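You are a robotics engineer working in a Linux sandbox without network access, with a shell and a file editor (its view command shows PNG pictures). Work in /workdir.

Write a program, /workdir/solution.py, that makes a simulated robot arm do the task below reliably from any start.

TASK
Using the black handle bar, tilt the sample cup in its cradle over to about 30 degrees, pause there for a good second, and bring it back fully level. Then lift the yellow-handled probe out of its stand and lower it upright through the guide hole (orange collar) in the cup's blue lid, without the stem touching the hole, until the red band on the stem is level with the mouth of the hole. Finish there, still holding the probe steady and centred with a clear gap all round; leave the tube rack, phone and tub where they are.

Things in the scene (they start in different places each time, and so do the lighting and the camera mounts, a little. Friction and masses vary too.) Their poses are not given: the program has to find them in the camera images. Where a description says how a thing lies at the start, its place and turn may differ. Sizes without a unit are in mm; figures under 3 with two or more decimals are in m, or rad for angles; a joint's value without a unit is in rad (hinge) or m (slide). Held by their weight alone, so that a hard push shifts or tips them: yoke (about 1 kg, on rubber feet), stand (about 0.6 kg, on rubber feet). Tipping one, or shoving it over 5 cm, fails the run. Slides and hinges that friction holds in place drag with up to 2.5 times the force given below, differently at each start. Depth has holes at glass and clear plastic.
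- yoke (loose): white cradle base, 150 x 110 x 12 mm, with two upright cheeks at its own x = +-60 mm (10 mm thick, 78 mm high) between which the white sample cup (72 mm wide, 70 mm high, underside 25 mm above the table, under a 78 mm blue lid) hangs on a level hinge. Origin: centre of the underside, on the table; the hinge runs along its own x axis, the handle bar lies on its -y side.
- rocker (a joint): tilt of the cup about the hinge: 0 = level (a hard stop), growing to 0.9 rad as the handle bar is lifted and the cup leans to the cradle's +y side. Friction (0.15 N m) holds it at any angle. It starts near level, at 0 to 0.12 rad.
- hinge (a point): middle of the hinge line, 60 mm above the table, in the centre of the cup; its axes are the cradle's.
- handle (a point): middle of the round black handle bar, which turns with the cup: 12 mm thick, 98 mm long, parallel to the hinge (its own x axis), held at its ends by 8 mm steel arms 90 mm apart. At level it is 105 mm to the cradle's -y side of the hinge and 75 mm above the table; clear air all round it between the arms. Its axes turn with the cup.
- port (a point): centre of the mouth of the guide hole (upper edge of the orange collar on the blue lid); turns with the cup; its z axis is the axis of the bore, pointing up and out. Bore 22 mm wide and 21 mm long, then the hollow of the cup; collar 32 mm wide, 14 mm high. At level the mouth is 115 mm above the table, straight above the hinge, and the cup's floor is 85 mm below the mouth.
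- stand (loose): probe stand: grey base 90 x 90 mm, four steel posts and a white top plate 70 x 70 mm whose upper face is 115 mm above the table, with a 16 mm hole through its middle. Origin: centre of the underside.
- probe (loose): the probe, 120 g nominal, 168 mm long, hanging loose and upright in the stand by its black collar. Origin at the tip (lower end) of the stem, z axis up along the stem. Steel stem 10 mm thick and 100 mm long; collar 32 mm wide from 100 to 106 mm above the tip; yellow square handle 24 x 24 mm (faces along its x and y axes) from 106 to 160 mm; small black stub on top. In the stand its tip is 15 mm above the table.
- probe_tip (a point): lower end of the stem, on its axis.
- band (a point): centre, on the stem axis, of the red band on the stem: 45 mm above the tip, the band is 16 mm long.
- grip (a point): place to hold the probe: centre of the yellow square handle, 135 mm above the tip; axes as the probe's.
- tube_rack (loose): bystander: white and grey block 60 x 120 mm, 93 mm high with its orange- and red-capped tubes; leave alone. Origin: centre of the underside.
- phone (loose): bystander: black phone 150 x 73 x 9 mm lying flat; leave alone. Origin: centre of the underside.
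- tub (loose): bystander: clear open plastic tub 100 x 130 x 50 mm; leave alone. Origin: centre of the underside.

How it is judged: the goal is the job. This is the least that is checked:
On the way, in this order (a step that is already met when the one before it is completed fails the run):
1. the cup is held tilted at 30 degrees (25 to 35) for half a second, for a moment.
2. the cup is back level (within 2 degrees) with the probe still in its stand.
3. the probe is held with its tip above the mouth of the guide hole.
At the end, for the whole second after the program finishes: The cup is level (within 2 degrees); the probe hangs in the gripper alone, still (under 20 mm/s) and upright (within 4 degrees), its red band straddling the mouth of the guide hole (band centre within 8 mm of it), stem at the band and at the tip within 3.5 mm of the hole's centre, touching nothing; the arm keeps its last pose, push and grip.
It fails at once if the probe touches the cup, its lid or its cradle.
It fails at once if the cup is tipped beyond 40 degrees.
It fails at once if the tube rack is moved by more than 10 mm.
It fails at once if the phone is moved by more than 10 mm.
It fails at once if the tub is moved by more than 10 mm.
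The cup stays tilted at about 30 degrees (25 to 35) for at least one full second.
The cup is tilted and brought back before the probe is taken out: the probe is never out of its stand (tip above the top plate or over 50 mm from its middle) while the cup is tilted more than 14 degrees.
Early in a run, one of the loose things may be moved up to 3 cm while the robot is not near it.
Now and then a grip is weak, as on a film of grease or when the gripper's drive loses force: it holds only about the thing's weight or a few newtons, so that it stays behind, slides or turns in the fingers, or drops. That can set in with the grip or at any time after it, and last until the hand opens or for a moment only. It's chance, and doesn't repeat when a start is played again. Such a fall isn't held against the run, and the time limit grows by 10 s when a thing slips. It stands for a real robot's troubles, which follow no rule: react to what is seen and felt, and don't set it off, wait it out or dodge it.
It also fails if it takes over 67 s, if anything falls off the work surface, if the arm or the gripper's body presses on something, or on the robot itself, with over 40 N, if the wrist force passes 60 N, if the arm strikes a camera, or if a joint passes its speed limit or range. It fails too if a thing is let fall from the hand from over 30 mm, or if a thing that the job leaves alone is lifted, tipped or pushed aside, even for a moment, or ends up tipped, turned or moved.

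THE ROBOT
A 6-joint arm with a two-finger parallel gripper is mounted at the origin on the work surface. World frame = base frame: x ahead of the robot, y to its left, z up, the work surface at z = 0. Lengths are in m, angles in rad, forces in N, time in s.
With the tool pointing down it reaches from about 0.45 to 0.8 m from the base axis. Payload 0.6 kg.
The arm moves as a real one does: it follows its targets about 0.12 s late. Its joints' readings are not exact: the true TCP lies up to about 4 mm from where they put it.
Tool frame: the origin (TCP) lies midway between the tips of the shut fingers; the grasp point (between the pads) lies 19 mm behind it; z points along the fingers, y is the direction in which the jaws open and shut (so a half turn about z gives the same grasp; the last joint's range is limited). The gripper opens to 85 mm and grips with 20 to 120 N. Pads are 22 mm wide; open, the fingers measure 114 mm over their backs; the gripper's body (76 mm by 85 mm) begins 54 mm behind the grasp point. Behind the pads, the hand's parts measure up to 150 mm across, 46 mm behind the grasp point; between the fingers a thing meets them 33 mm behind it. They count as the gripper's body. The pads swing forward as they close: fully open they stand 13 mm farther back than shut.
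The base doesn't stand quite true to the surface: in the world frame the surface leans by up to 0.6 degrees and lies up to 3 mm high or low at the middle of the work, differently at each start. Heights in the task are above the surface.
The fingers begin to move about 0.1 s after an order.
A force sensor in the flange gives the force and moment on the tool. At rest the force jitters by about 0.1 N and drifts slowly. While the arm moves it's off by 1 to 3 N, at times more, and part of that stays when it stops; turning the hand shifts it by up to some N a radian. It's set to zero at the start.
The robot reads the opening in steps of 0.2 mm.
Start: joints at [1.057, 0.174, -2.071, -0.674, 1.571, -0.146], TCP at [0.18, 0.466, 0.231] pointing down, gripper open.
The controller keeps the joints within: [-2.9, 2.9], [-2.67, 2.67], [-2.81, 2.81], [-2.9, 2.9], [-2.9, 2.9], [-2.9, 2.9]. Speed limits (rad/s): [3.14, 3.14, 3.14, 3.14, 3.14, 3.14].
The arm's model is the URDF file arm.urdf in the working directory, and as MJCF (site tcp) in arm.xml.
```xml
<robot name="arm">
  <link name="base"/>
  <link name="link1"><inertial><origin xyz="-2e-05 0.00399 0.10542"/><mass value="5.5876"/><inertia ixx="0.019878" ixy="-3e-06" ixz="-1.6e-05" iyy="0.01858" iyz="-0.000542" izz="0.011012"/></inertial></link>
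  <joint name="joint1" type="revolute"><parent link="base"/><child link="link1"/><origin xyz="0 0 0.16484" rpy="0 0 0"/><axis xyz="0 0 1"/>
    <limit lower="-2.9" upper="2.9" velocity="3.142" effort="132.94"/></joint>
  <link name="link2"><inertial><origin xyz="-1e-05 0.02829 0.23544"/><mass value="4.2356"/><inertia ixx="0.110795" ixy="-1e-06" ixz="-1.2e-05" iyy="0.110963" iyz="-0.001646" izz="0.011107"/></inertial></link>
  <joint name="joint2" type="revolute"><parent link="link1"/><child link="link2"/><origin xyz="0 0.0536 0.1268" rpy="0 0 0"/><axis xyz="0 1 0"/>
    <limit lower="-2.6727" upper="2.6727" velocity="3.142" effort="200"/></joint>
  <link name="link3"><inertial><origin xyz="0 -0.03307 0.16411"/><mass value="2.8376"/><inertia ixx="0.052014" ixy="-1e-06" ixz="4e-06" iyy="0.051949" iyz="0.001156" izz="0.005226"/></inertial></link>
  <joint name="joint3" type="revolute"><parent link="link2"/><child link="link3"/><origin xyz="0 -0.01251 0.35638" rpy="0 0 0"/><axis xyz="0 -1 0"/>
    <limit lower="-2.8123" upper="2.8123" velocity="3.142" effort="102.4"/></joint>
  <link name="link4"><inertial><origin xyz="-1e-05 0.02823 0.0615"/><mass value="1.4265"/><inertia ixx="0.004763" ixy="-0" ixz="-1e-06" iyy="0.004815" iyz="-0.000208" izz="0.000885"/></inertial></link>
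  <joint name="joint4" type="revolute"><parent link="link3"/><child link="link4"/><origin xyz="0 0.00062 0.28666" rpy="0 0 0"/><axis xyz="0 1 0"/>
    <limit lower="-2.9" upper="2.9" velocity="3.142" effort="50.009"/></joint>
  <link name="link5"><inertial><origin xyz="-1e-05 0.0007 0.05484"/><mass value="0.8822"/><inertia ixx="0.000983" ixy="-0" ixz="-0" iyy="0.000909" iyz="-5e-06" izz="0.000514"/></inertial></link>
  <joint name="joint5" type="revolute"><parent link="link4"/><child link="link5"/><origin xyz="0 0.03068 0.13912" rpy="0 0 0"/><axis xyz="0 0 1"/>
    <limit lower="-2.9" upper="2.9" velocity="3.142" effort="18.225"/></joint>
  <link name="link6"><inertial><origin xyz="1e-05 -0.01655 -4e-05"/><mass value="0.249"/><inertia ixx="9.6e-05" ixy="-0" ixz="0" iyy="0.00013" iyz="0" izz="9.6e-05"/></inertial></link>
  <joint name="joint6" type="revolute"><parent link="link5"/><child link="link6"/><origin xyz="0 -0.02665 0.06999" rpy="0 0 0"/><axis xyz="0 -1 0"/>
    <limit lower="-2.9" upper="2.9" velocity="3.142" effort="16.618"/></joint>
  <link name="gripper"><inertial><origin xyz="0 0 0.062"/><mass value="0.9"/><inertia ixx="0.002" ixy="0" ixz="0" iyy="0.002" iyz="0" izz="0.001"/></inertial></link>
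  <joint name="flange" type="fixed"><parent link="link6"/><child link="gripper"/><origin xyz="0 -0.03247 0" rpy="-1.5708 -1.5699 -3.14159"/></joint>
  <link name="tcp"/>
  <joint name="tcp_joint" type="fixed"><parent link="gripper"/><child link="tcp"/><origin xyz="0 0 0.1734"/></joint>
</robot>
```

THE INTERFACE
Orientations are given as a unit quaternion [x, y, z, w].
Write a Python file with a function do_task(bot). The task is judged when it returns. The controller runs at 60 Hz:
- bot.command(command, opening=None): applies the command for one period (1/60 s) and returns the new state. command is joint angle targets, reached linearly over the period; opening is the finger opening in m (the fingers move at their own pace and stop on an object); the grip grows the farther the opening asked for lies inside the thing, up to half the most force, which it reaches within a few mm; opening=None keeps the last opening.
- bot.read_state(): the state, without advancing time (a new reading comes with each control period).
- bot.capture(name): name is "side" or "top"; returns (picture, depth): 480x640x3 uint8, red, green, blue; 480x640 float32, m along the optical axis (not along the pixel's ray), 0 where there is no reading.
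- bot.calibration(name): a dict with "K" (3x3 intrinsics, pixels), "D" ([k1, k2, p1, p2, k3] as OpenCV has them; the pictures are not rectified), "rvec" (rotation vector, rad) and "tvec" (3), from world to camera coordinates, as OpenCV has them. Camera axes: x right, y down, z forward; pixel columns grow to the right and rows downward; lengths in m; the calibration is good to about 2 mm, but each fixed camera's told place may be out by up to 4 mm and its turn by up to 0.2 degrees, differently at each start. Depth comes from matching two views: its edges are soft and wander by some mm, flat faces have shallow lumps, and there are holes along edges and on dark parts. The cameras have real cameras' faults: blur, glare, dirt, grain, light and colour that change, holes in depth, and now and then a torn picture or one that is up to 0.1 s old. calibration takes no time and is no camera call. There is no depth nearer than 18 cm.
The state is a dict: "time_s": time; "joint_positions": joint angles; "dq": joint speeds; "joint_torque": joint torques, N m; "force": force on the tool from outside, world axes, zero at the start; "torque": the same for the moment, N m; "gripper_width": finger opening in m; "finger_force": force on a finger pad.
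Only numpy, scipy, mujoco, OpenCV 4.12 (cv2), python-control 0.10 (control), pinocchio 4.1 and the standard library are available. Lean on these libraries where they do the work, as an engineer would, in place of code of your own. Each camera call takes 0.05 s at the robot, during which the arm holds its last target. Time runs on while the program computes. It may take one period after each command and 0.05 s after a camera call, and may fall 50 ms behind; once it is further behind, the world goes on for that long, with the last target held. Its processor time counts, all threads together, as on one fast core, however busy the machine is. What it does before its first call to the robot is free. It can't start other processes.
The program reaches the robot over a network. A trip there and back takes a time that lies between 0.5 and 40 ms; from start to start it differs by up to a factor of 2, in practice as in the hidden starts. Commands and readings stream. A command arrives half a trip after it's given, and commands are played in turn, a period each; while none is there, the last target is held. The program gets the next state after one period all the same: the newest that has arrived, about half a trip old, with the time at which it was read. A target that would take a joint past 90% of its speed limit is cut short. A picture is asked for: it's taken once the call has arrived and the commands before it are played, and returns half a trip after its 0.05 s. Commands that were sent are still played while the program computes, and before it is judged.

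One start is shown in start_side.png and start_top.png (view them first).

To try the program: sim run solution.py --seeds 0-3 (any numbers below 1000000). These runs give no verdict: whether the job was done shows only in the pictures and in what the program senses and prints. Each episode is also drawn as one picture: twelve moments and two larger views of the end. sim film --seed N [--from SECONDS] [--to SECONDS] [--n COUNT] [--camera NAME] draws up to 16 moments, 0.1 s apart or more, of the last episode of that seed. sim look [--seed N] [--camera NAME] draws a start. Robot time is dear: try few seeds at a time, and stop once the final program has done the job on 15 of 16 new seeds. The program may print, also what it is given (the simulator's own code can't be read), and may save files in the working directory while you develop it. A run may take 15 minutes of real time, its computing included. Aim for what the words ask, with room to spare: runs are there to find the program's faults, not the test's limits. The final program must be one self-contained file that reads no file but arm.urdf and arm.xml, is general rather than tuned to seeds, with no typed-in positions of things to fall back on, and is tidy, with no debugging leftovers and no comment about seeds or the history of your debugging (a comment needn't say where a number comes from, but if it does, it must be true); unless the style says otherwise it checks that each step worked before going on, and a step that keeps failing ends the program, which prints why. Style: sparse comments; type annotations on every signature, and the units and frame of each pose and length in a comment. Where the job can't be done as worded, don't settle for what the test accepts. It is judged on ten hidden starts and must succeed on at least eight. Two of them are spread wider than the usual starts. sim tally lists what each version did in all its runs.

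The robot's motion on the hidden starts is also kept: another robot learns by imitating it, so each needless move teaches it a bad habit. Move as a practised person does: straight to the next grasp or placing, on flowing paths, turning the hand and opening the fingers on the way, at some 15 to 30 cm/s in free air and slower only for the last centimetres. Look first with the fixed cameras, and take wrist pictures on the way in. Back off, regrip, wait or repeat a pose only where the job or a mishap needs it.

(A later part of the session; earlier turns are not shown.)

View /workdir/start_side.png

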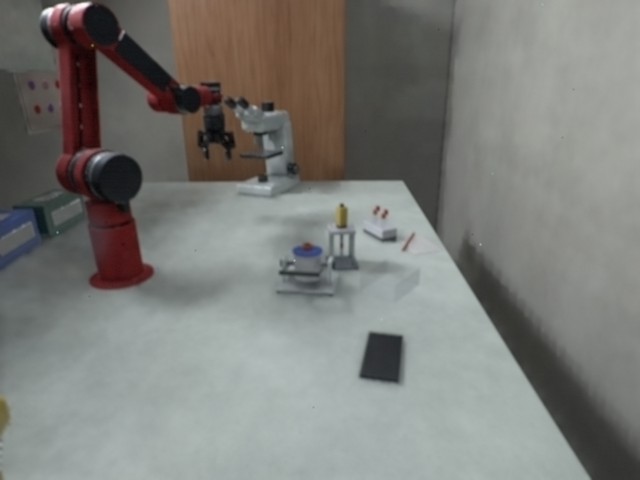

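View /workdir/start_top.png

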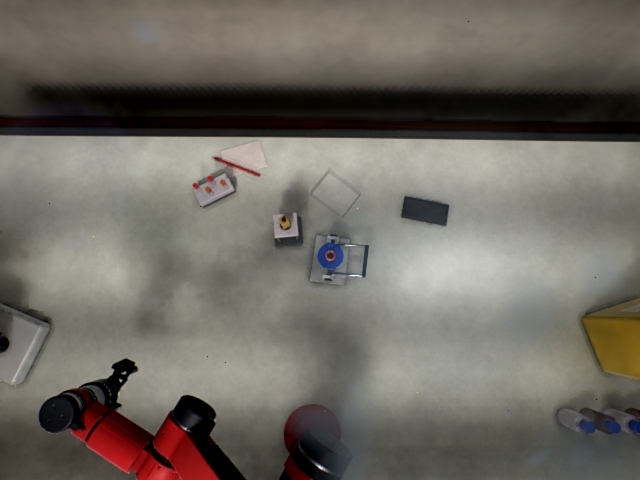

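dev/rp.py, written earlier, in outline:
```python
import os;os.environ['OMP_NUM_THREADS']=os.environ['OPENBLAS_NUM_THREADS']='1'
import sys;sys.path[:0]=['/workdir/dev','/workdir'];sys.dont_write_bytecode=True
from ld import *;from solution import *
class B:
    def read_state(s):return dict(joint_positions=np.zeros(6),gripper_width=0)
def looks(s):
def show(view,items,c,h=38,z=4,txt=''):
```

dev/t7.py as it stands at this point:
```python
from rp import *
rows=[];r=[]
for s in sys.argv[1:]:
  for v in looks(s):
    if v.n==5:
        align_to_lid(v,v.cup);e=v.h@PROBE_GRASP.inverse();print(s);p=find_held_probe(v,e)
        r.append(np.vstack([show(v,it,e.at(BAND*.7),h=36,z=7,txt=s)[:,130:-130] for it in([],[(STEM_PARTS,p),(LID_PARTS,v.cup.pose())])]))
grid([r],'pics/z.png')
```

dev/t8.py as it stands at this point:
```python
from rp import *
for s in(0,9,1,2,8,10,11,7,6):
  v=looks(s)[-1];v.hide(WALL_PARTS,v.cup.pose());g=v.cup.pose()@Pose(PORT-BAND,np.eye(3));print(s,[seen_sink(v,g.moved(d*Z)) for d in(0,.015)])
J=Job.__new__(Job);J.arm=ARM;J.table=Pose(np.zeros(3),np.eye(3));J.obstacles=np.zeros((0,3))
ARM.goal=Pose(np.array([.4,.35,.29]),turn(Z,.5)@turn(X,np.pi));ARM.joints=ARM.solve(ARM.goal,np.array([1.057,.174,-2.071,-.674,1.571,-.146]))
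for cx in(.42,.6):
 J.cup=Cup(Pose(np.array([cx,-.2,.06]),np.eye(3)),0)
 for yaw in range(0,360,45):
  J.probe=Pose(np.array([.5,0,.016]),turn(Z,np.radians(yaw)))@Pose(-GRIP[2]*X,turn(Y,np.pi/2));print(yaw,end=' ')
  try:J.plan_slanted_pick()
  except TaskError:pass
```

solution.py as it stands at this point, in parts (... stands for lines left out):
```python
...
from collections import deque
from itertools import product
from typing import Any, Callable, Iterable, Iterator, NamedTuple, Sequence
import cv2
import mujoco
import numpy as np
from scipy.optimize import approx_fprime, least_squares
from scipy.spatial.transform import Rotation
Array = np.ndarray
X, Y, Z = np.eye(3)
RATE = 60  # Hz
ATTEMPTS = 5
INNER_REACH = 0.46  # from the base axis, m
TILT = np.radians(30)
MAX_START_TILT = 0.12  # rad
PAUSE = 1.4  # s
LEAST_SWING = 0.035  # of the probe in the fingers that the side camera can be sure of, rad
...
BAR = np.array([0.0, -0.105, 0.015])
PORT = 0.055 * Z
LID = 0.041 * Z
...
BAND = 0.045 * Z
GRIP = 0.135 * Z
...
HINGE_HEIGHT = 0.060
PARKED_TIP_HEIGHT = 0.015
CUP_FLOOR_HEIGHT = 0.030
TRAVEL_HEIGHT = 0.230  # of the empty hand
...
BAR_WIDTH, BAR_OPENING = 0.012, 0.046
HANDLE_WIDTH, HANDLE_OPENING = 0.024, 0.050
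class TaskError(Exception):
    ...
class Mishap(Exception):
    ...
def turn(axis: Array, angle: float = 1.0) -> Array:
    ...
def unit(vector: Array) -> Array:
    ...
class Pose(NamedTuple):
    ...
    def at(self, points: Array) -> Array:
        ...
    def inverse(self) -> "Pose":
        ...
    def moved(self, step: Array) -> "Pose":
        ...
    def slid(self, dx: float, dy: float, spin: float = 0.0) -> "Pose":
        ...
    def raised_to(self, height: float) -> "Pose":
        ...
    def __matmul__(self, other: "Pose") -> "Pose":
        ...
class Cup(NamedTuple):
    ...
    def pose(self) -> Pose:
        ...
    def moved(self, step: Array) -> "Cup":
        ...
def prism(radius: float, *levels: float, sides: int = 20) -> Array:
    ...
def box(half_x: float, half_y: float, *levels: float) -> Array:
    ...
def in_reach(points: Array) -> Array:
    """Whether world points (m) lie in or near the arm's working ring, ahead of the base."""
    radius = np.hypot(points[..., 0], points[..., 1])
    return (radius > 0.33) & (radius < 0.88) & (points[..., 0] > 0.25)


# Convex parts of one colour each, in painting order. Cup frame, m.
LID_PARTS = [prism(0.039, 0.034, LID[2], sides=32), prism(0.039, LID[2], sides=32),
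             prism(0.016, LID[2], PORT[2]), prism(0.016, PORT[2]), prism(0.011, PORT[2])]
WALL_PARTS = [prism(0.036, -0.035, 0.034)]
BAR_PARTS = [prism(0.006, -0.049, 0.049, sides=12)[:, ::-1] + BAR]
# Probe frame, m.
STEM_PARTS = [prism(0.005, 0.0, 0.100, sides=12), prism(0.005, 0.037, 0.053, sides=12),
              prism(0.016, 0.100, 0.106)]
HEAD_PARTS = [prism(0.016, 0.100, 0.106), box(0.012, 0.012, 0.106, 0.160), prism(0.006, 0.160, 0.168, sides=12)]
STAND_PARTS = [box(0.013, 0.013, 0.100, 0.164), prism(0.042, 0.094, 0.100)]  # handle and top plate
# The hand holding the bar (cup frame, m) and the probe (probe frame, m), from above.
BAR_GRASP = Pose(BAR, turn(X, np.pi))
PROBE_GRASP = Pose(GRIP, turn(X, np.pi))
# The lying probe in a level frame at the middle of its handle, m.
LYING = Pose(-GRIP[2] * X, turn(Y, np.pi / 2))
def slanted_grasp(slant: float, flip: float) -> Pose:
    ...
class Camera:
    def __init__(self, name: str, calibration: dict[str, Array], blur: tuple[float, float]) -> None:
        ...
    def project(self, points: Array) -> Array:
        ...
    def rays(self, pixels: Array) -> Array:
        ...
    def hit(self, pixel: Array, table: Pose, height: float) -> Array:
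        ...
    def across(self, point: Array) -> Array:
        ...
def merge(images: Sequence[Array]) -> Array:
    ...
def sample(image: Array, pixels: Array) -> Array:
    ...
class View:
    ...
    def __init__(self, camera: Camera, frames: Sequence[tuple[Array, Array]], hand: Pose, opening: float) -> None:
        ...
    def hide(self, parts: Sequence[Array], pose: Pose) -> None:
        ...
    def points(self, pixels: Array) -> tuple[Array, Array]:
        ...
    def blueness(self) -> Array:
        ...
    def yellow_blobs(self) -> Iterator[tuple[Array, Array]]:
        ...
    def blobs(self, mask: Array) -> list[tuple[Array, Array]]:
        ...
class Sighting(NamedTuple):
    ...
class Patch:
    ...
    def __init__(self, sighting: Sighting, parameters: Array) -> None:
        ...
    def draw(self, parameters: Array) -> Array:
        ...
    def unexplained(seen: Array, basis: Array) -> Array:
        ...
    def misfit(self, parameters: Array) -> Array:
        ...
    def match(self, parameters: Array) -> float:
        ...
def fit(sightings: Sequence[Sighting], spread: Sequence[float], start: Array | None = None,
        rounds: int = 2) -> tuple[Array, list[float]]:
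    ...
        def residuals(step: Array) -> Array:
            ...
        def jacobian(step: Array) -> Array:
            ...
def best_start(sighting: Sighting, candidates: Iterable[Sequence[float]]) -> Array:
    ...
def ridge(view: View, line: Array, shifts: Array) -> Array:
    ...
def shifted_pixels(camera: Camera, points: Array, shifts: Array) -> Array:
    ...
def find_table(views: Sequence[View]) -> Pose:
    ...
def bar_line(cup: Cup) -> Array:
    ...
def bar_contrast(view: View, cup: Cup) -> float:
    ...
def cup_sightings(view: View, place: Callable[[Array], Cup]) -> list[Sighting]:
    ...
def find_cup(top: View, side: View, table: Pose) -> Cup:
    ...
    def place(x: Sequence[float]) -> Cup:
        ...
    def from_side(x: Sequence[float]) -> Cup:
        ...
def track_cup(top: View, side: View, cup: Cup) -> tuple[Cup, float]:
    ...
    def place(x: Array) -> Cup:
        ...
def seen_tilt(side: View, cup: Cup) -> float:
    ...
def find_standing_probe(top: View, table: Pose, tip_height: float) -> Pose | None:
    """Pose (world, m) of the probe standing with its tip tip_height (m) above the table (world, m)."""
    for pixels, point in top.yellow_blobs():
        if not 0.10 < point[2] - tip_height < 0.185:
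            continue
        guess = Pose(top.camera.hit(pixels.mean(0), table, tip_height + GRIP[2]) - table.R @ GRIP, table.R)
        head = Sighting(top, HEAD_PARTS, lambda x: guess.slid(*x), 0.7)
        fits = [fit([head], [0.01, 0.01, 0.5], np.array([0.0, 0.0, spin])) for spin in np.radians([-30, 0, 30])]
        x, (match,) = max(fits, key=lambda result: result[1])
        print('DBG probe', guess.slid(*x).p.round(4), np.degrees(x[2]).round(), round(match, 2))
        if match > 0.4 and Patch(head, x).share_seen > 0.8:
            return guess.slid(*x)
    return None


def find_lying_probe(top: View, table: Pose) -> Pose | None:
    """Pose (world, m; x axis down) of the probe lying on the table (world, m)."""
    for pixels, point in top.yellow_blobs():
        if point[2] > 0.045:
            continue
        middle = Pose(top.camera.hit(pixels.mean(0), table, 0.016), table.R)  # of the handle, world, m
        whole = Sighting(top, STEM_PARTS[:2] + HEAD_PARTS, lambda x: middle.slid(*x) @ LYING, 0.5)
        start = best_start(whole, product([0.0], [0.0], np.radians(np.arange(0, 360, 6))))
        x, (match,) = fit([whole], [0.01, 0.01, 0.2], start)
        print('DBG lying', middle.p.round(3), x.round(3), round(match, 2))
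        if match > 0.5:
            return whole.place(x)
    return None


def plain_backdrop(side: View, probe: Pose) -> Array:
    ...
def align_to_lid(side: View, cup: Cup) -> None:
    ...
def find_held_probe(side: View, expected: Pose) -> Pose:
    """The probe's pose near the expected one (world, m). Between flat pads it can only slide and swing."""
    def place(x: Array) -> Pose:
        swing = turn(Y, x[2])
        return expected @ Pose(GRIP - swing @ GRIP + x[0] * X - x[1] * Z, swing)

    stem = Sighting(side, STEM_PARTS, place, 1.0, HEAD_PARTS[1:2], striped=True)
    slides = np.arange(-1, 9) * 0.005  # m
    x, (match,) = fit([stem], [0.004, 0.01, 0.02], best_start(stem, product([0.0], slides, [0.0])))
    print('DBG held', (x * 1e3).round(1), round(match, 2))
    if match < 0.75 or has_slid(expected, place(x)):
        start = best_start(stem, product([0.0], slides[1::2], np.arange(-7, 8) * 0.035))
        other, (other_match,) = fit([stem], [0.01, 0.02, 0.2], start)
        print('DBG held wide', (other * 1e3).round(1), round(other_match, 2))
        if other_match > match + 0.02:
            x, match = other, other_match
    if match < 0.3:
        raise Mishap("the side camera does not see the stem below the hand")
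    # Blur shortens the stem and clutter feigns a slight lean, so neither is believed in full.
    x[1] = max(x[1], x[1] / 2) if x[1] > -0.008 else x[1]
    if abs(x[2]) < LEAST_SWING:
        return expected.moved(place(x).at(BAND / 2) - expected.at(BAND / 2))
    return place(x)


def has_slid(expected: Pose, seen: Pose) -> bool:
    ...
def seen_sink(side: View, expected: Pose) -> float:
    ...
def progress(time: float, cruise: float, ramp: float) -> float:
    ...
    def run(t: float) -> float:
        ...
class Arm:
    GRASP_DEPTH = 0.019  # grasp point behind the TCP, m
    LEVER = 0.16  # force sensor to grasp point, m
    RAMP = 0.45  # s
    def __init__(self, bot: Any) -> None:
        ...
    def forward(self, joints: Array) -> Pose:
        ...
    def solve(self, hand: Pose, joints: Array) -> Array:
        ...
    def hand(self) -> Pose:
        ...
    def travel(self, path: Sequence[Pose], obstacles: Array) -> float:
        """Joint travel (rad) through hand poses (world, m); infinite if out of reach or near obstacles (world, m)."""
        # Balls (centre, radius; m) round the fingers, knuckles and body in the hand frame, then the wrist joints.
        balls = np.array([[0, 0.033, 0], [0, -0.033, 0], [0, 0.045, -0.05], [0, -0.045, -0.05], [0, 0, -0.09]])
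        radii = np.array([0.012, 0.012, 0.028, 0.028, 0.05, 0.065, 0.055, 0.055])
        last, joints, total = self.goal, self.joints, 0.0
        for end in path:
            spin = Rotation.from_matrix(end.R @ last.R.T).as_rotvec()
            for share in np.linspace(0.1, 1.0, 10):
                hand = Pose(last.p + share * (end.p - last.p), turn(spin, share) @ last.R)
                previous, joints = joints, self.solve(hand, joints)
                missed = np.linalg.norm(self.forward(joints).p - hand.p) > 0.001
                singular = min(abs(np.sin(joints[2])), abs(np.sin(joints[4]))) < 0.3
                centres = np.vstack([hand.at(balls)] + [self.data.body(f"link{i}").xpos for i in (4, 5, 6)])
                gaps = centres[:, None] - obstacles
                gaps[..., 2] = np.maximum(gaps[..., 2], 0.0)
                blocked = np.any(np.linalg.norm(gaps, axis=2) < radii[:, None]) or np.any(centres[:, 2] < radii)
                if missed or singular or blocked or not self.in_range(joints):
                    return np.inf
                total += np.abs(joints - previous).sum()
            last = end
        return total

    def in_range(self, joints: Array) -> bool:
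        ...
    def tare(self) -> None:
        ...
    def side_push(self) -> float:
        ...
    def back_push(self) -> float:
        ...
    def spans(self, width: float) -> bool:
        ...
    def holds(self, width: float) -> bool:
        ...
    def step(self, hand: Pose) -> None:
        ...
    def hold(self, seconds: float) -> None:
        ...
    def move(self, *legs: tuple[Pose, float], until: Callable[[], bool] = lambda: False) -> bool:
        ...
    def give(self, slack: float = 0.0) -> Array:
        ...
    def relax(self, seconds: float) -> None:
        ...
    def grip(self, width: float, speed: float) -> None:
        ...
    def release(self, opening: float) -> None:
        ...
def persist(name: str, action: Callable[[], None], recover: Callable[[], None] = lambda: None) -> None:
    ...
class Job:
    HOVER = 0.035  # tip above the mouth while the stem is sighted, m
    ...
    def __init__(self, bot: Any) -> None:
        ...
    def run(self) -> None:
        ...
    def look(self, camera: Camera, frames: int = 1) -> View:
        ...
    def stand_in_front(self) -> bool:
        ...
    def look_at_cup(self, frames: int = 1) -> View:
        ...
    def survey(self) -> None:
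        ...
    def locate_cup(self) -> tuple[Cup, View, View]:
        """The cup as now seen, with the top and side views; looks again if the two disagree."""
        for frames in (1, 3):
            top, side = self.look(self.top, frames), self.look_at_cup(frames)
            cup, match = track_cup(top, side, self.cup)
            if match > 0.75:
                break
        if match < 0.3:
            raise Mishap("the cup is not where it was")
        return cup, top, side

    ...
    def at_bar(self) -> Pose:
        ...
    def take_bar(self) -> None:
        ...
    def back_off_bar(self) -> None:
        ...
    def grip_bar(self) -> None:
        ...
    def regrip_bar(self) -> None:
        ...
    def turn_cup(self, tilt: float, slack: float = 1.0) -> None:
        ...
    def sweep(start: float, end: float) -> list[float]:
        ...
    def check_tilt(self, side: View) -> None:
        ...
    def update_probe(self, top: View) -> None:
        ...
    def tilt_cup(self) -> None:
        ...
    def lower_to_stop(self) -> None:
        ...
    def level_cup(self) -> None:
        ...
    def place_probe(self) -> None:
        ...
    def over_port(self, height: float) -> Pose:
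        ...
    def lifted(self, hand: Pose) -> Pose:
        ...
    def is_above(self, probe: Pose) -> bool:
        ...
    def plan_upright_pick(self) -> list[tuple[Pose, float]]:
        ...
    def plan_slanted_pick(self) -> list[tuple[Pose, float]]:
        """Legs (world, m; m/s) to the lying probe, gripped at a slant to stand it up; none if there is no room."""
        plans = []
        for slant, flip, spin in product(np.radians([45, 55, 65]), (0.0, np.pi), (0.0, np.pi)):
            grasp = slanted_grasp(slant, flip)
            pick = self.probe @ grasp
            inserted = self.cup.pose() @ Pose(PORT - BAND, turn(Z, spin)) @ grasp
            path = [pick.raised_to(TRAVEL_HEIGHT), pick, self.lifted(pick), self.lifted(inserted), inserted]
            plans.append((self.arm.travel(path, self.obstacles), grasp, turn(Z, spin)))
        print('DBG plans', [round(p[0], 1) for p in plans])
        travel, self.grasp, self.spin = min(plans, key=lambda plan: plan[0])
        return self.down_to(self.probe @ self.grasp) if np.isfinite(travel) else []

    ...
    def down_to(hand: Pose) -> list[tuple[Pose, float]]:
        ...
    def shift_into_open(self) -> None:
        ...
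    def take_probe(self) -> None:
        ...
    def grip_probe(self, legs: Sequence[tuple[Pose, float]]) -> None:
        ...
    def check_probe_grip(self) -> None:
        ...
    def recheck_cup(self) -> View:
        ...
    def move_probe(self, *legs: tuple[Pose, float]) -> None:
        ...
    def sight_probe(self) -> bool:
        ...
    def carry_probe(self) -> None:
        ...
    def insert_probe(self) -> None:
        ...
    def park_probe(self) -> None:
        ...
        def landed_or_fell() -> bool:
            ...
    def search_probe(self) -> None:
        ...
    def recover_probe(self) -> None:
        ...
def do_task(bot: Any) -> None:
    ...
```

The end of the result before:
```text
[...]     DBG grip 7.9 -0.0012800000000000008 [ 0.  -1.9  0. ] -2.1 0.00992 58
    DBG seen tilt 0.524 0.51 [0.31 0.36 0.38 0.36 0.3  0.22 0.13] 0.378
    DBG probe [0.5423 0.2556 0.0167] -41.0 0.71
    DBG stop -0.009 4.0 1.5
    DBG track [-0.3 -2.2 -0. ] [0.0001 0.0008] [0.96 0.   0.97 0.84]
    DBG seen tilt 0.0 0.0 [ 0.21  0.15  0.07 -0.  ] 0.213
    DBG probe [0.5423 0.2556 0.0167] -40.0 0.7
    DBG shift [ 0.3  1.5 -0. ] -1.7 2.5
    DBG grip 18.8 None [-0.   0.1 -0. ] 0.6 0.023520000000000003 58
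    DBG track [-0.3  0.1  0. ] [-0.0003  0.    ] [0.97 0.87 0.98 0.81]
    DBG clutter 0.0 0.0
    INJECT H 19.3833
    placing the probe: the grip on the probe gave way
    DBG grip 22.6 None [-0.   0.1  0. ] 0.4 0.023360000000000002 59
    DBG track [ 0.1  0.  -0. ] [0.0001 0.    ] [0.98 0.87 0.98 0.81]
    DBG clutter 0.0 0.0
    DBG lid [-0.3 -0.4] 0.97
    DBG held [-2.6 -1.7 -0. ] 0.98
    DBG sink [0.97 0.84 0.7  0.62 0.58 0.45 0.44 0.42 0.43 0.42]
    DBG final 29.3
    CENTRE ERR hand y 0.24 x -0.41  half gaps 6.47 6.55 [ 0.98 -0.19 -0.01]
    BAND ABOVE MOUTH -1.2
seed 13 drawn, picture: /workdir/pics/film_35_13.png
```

```bash
cd /workdir; cat > dev/t7.py <<'E'
from rp import *
r=[]
for s in sys.argv[1:]:
  for v in looks(s):
    if v.n==5:r.append(show(v,[],v.cup.pose().at(PORT+.09*Z),h=55,z=4,txt=s))
grid([r],'pics/z.png')
q=load(8)['log'][-1][2]['joint_positions'];ARM.forward(q);print(q,ARM.data.xpos)
E
python dev/t7.py 3 8 9
```

View /workdir/pics/z.png

View /workdir/pics/film_33_8.png

```text
[-1.12571947  0.1103183  -2.19173233 -0.72849335  1.56754859 -1.02180301] [[ 0.          0.          0.        ]
 [ 0.          0.          0.16484   ]
 [ 0.04837816  0.02307626  0.29164   ]
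 [ 0.05397888 -0.01772275  0.6458536 ]
 [ 0.14640083 -0.21004038  0.45442097]
 [ 0.23398664 -0.32239792  0.45403687]
 [ 0.26400933 -0.38553994  0.42719387]
 [ 0.26387555 -0.38550442  0.39472416]]
```

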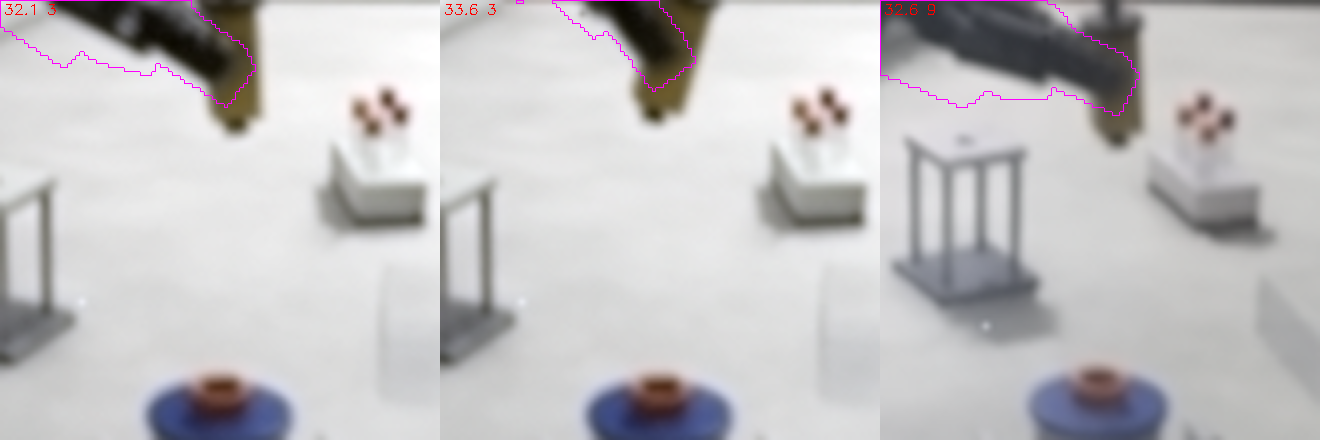

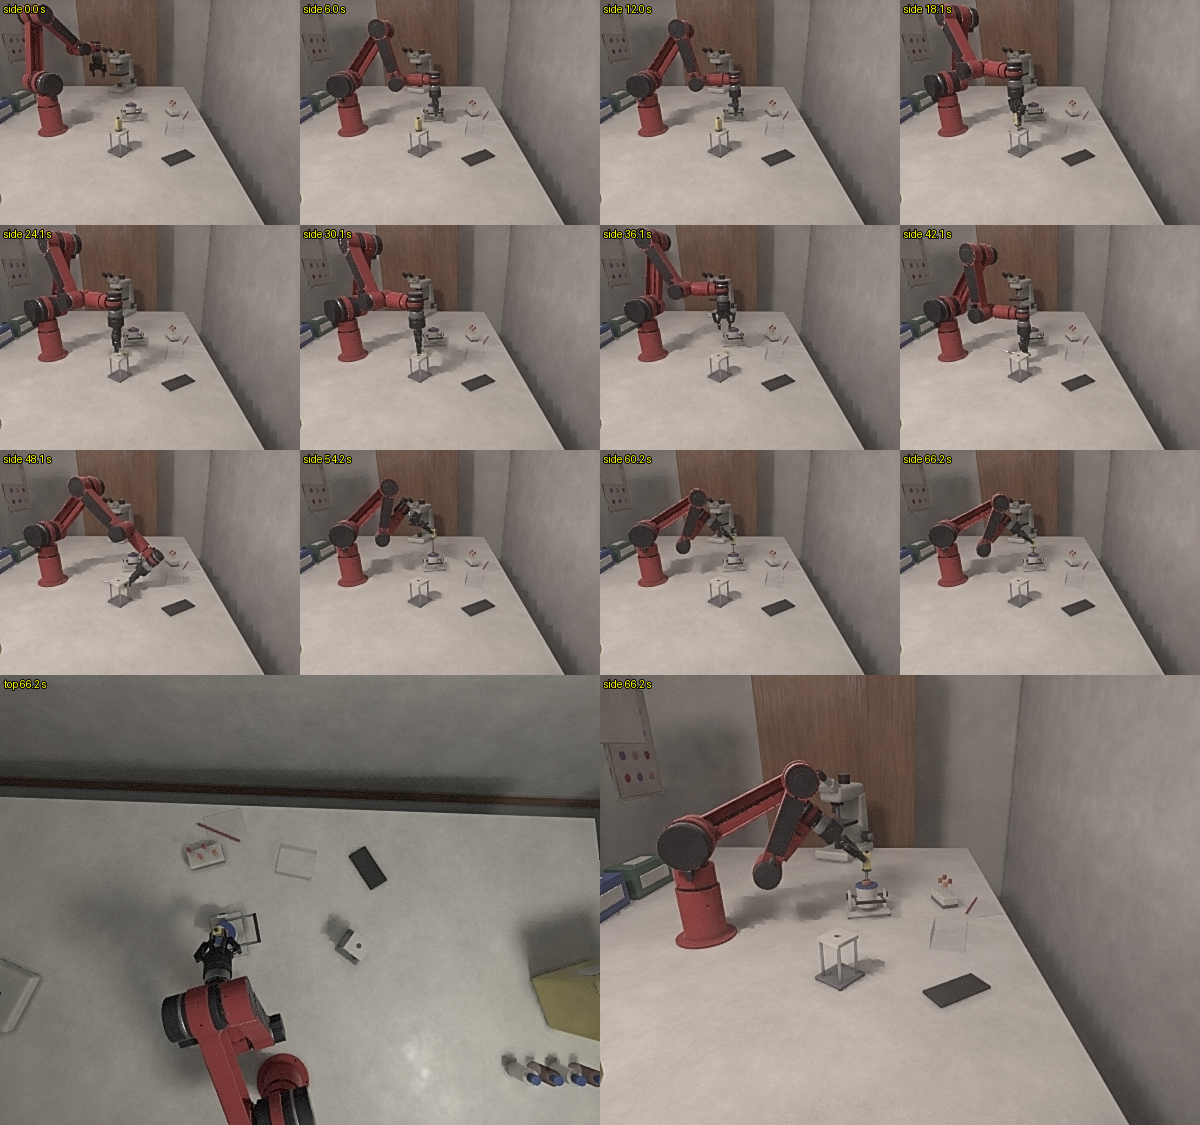

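```bash
cd /workdir; cat > dev/e7.py <<'E'
exec(open('dev/ed.py').read())
span("        start = best_start(whole","            return whole.place",'''        stem = whole._replace(parts=TIP_PARTS)
        length = np.linalg.svd(pixels - pixels.mean(0), full_matrices=False)[2][0]  # direction in the picture
        dx, dy, _ = top.camera.hit(pixels.mean(0) + length, table, 0.016) - middle.p
        yaws = np.arctan2(dy, dx) + np.radians([end + off for end in (0, 180) for off in range(-20, 21, 2)])
        x, (match,) = fit([whole], [0.01, 0.01, 0.2], best_start(stem, product([0.0], [0.0], yaws)))
        print('DBG lying', middle.p.round(3), x.round(3), round(match, 2), Patch(stem, x).match(x))
        if match > 0.5 and Patch(stem, x).match(x) > 0.3:
''')
rep("HEAD_PARTS = [","TIP_PARTS = [prism(0.005, 0.0, 0.053, sides=12), STEM_PARTS[1]]\nHEAD_PARTS = [")
rep('''    if match < 0.3:
        raise Mishap("the side camera does not see the stem''','''    print('DBG tip', round(Patch(stem._replace(parts=TIP_PARTS, context=STEM_PARTS[:1]), x).match(x), 2))
    if Patch(stem._replace(parts=TIP_PARTS, context=STEM_PARTS[:1]), x).match(x) < 0.35:
        raise Mishap("the side camera does not see the stem''')
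rep("        if match > 0.4 and Patch(head, x).share_seen > 0.8:",'''        crown = top.camera.project(guess.slid(*x).at(prism(0.008, 0.160))).round().astype(int)
        heights = top.points(crown)[1][:, 2] - guess.p[2]  # above the tip, m
        bare_plate = len(heights) > 3 and np.median(heights) < 0.125
        print('DBG crown', len(heights), len(heights) and np.median(heights).round(3))
        if match > 0.4 and Patch(head, x).share_seen > 0.8 and not bare_plate:''')
rep("                if missed or singular or blocked","                folded = abs(joints[3]) > 2.5  # the wrist would meet the forearm\n                if missed or singular or folded or blocked")
rep("np.radians([45, 55, 65])","np.radians([35, 45, 55, 65])")
open('solution.py','w').write(s)
E
python dev/e7.py; cat > dev/t9.py <<'E'
from rp import *
for s in(3,9):
    L=looks(s);v=[v for v in L if v.camera.name=='top'][-1];print(find_standing_probe(v,v.table,.015),find_lying_probe(v,v.table).p)
for s in(3,9,0,1,2,8,10,11,12,13):
  L=looks(s);print('==',s);find_standing_probe(L[0],L[2].table,.015)
  for v in L:
    if v.n==5:
        try:find_held_probe(v,v.h@PROBE_GRASP.inverse() if s not in(3,9) else v.cup.pose()@Pose(PORT+.035*Z,np.eye(3)))
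        except Mishap as e:print(e)
for dz in(0,-.035):print(ARM.solve(Pose(np.array([.47,.204,.07+dz]),turn(Z,.23))@slanted_grasp(.785+.06,0),np.array([.3,.8,-2.2,-2,1.57,0])))
E
python dev/t9.py | grep -v -e held -e 'DBG probe'; python dev/t8.py | sed 's/np.float64//g' | grep plans
```

```text
DBG lying [0.71  0.328 0.016] [-4.000e-03 -0.000e+00  4.802e+00] 0.35 0.16814251193890206
DBG lying [ 0.555 -0.12   0.015] [ 2.00e-03 -1.00e-03  5.31e+00] 0.88 0.7917729394172045
None [ 0.48120216 -0.0091982   0.01374271]
DBG lying [ 0.593 -0.093  0.016] [-2.000e-03  3.000e-03  2.323e+00] 0.78 0.6746721314829427
None [ 0.68258343 -0.18908538  0.01539918]
== 3
DBG crown 20 0.158
DBG tip -0.64
the side camera does not see the stem below the hand
DBG tip -0.09
the side camera does not see the stem below the hand
== 9
DBG crown 20 0.152
DBG tip -5.79
the side camera does not see the stem below the hand
== 0
DBG crown 20 0.156
DBG tip 0.93
DBG tip 0.95
== 1
DBG crown 20 0.153
DBG tip 0.97
== 2
DBG crown 20 0.154
DBG tip 0.97
== 8
DBG crown 20 0.156
== 10
DBG crown 16 0.156
DBG tip 0.97
== 11
DBG crown 19 0.157
DBG tip 0.98
== 12
DBG crown 20 0.156
DBG tip 0.96
DBG tip 0.97
DBG tip 0.96
== 13
DBG crown 20 0.158
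DBG tip 0.98
[ 0.28683928  1.06704334 -2.47951649 -2.81996131  1.52829333  0.03685242]
[ 0.28683703  1.20622949 -2.42095954 -2.90059037  1.52829498  0.03685092]
0 DBG plans [inf, inf, inf, inf, inf, inf, inf, inf, inf, inf, inf, inf, inf, inf, inf, inf]
45 DBG plans [(14.6), inf, (17.0), (15.9), inf, inf, inf, (14.2), inf, inf, inf, (13.7), inf, inf, inf, (14.3)]
90 DBG plans [(13.4), inf, (14.2), (14.8), inf, inf, inf, (14.0), inf, inf, inf, (13.8), inf, inf, inf, (14.3)]
135 DBG plans [inf, inf, inf, inf, inf, inf, inf, inf, inf, inf, inf, (15.3), inf, inf, inf, (14.9)]
180 DBG plans [inf, inf, inf, inf, inf, inf, inf, inf, inf, inf, inf, inf, inf, inf, inf, (14.8)]
225 DBG plans [inf, inf, inf, inf, inf, (17.0), inf, (16.3), inf, inf, inf, (15.8), inf, inf, inf, (15.5)]
270 DBG plans [(13.3), (11.7), inf, (15.6), inf, (11.7), inf, (14.9), inf, inf, inf, (14.8), inf, inf, inf, (15.2)]
315 DBG plans [(15.0), (12.2), inf, (16.4), inf, (11.1), inf, (15.0), inf, inf, inf, (14.6), inf, inf, inf, (15.2)]
0 DBG plans [inf, inf, inf, inf, (12.8), inf, inf, inf, (12.1), inf, inf, inf, inf, inf, inf, inf]
45 DBG plans [(12.8), inf, (15.2), inf, (12.3), inf, (14.5), inf, (12.1), inf, (14.1), inf, inf, inf, inf, inf]
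90 DBG plans [(11.9), inf, (12.7), inf, (12.5), inf, (12.8), inf, (13.0), inf, (13.2), inf, inf, inf, inf, inf]
135 DBG plans [inf, inf, inf, inf, inf, inf, inf, inf, (15.6), inf, (13.6), inf, inf, inf, inf, inf]
180 DBG plans [inf, inf, inf, inf, inf, inf, inf, inf, inf, inf, inf, inf, inf, inf, inf, inf]
225 DBG plans [inf, inf, inf, inf, (15.7), inf, inf, inf, (15.5), inf, inf, inf, inf, inf, inf, inf]
270 DBG plans [(11.4), inf, inf, inf, (11.7), inf, inf, inf, (12.3), inf, inf, inf, inf, inf, inf, inf]
315 DBG plans [(12.9), inf, inf, inf, (12.3), inf, inf, inf, (12.1), inf, inf, inf, inf, inf, inf, inf]
```

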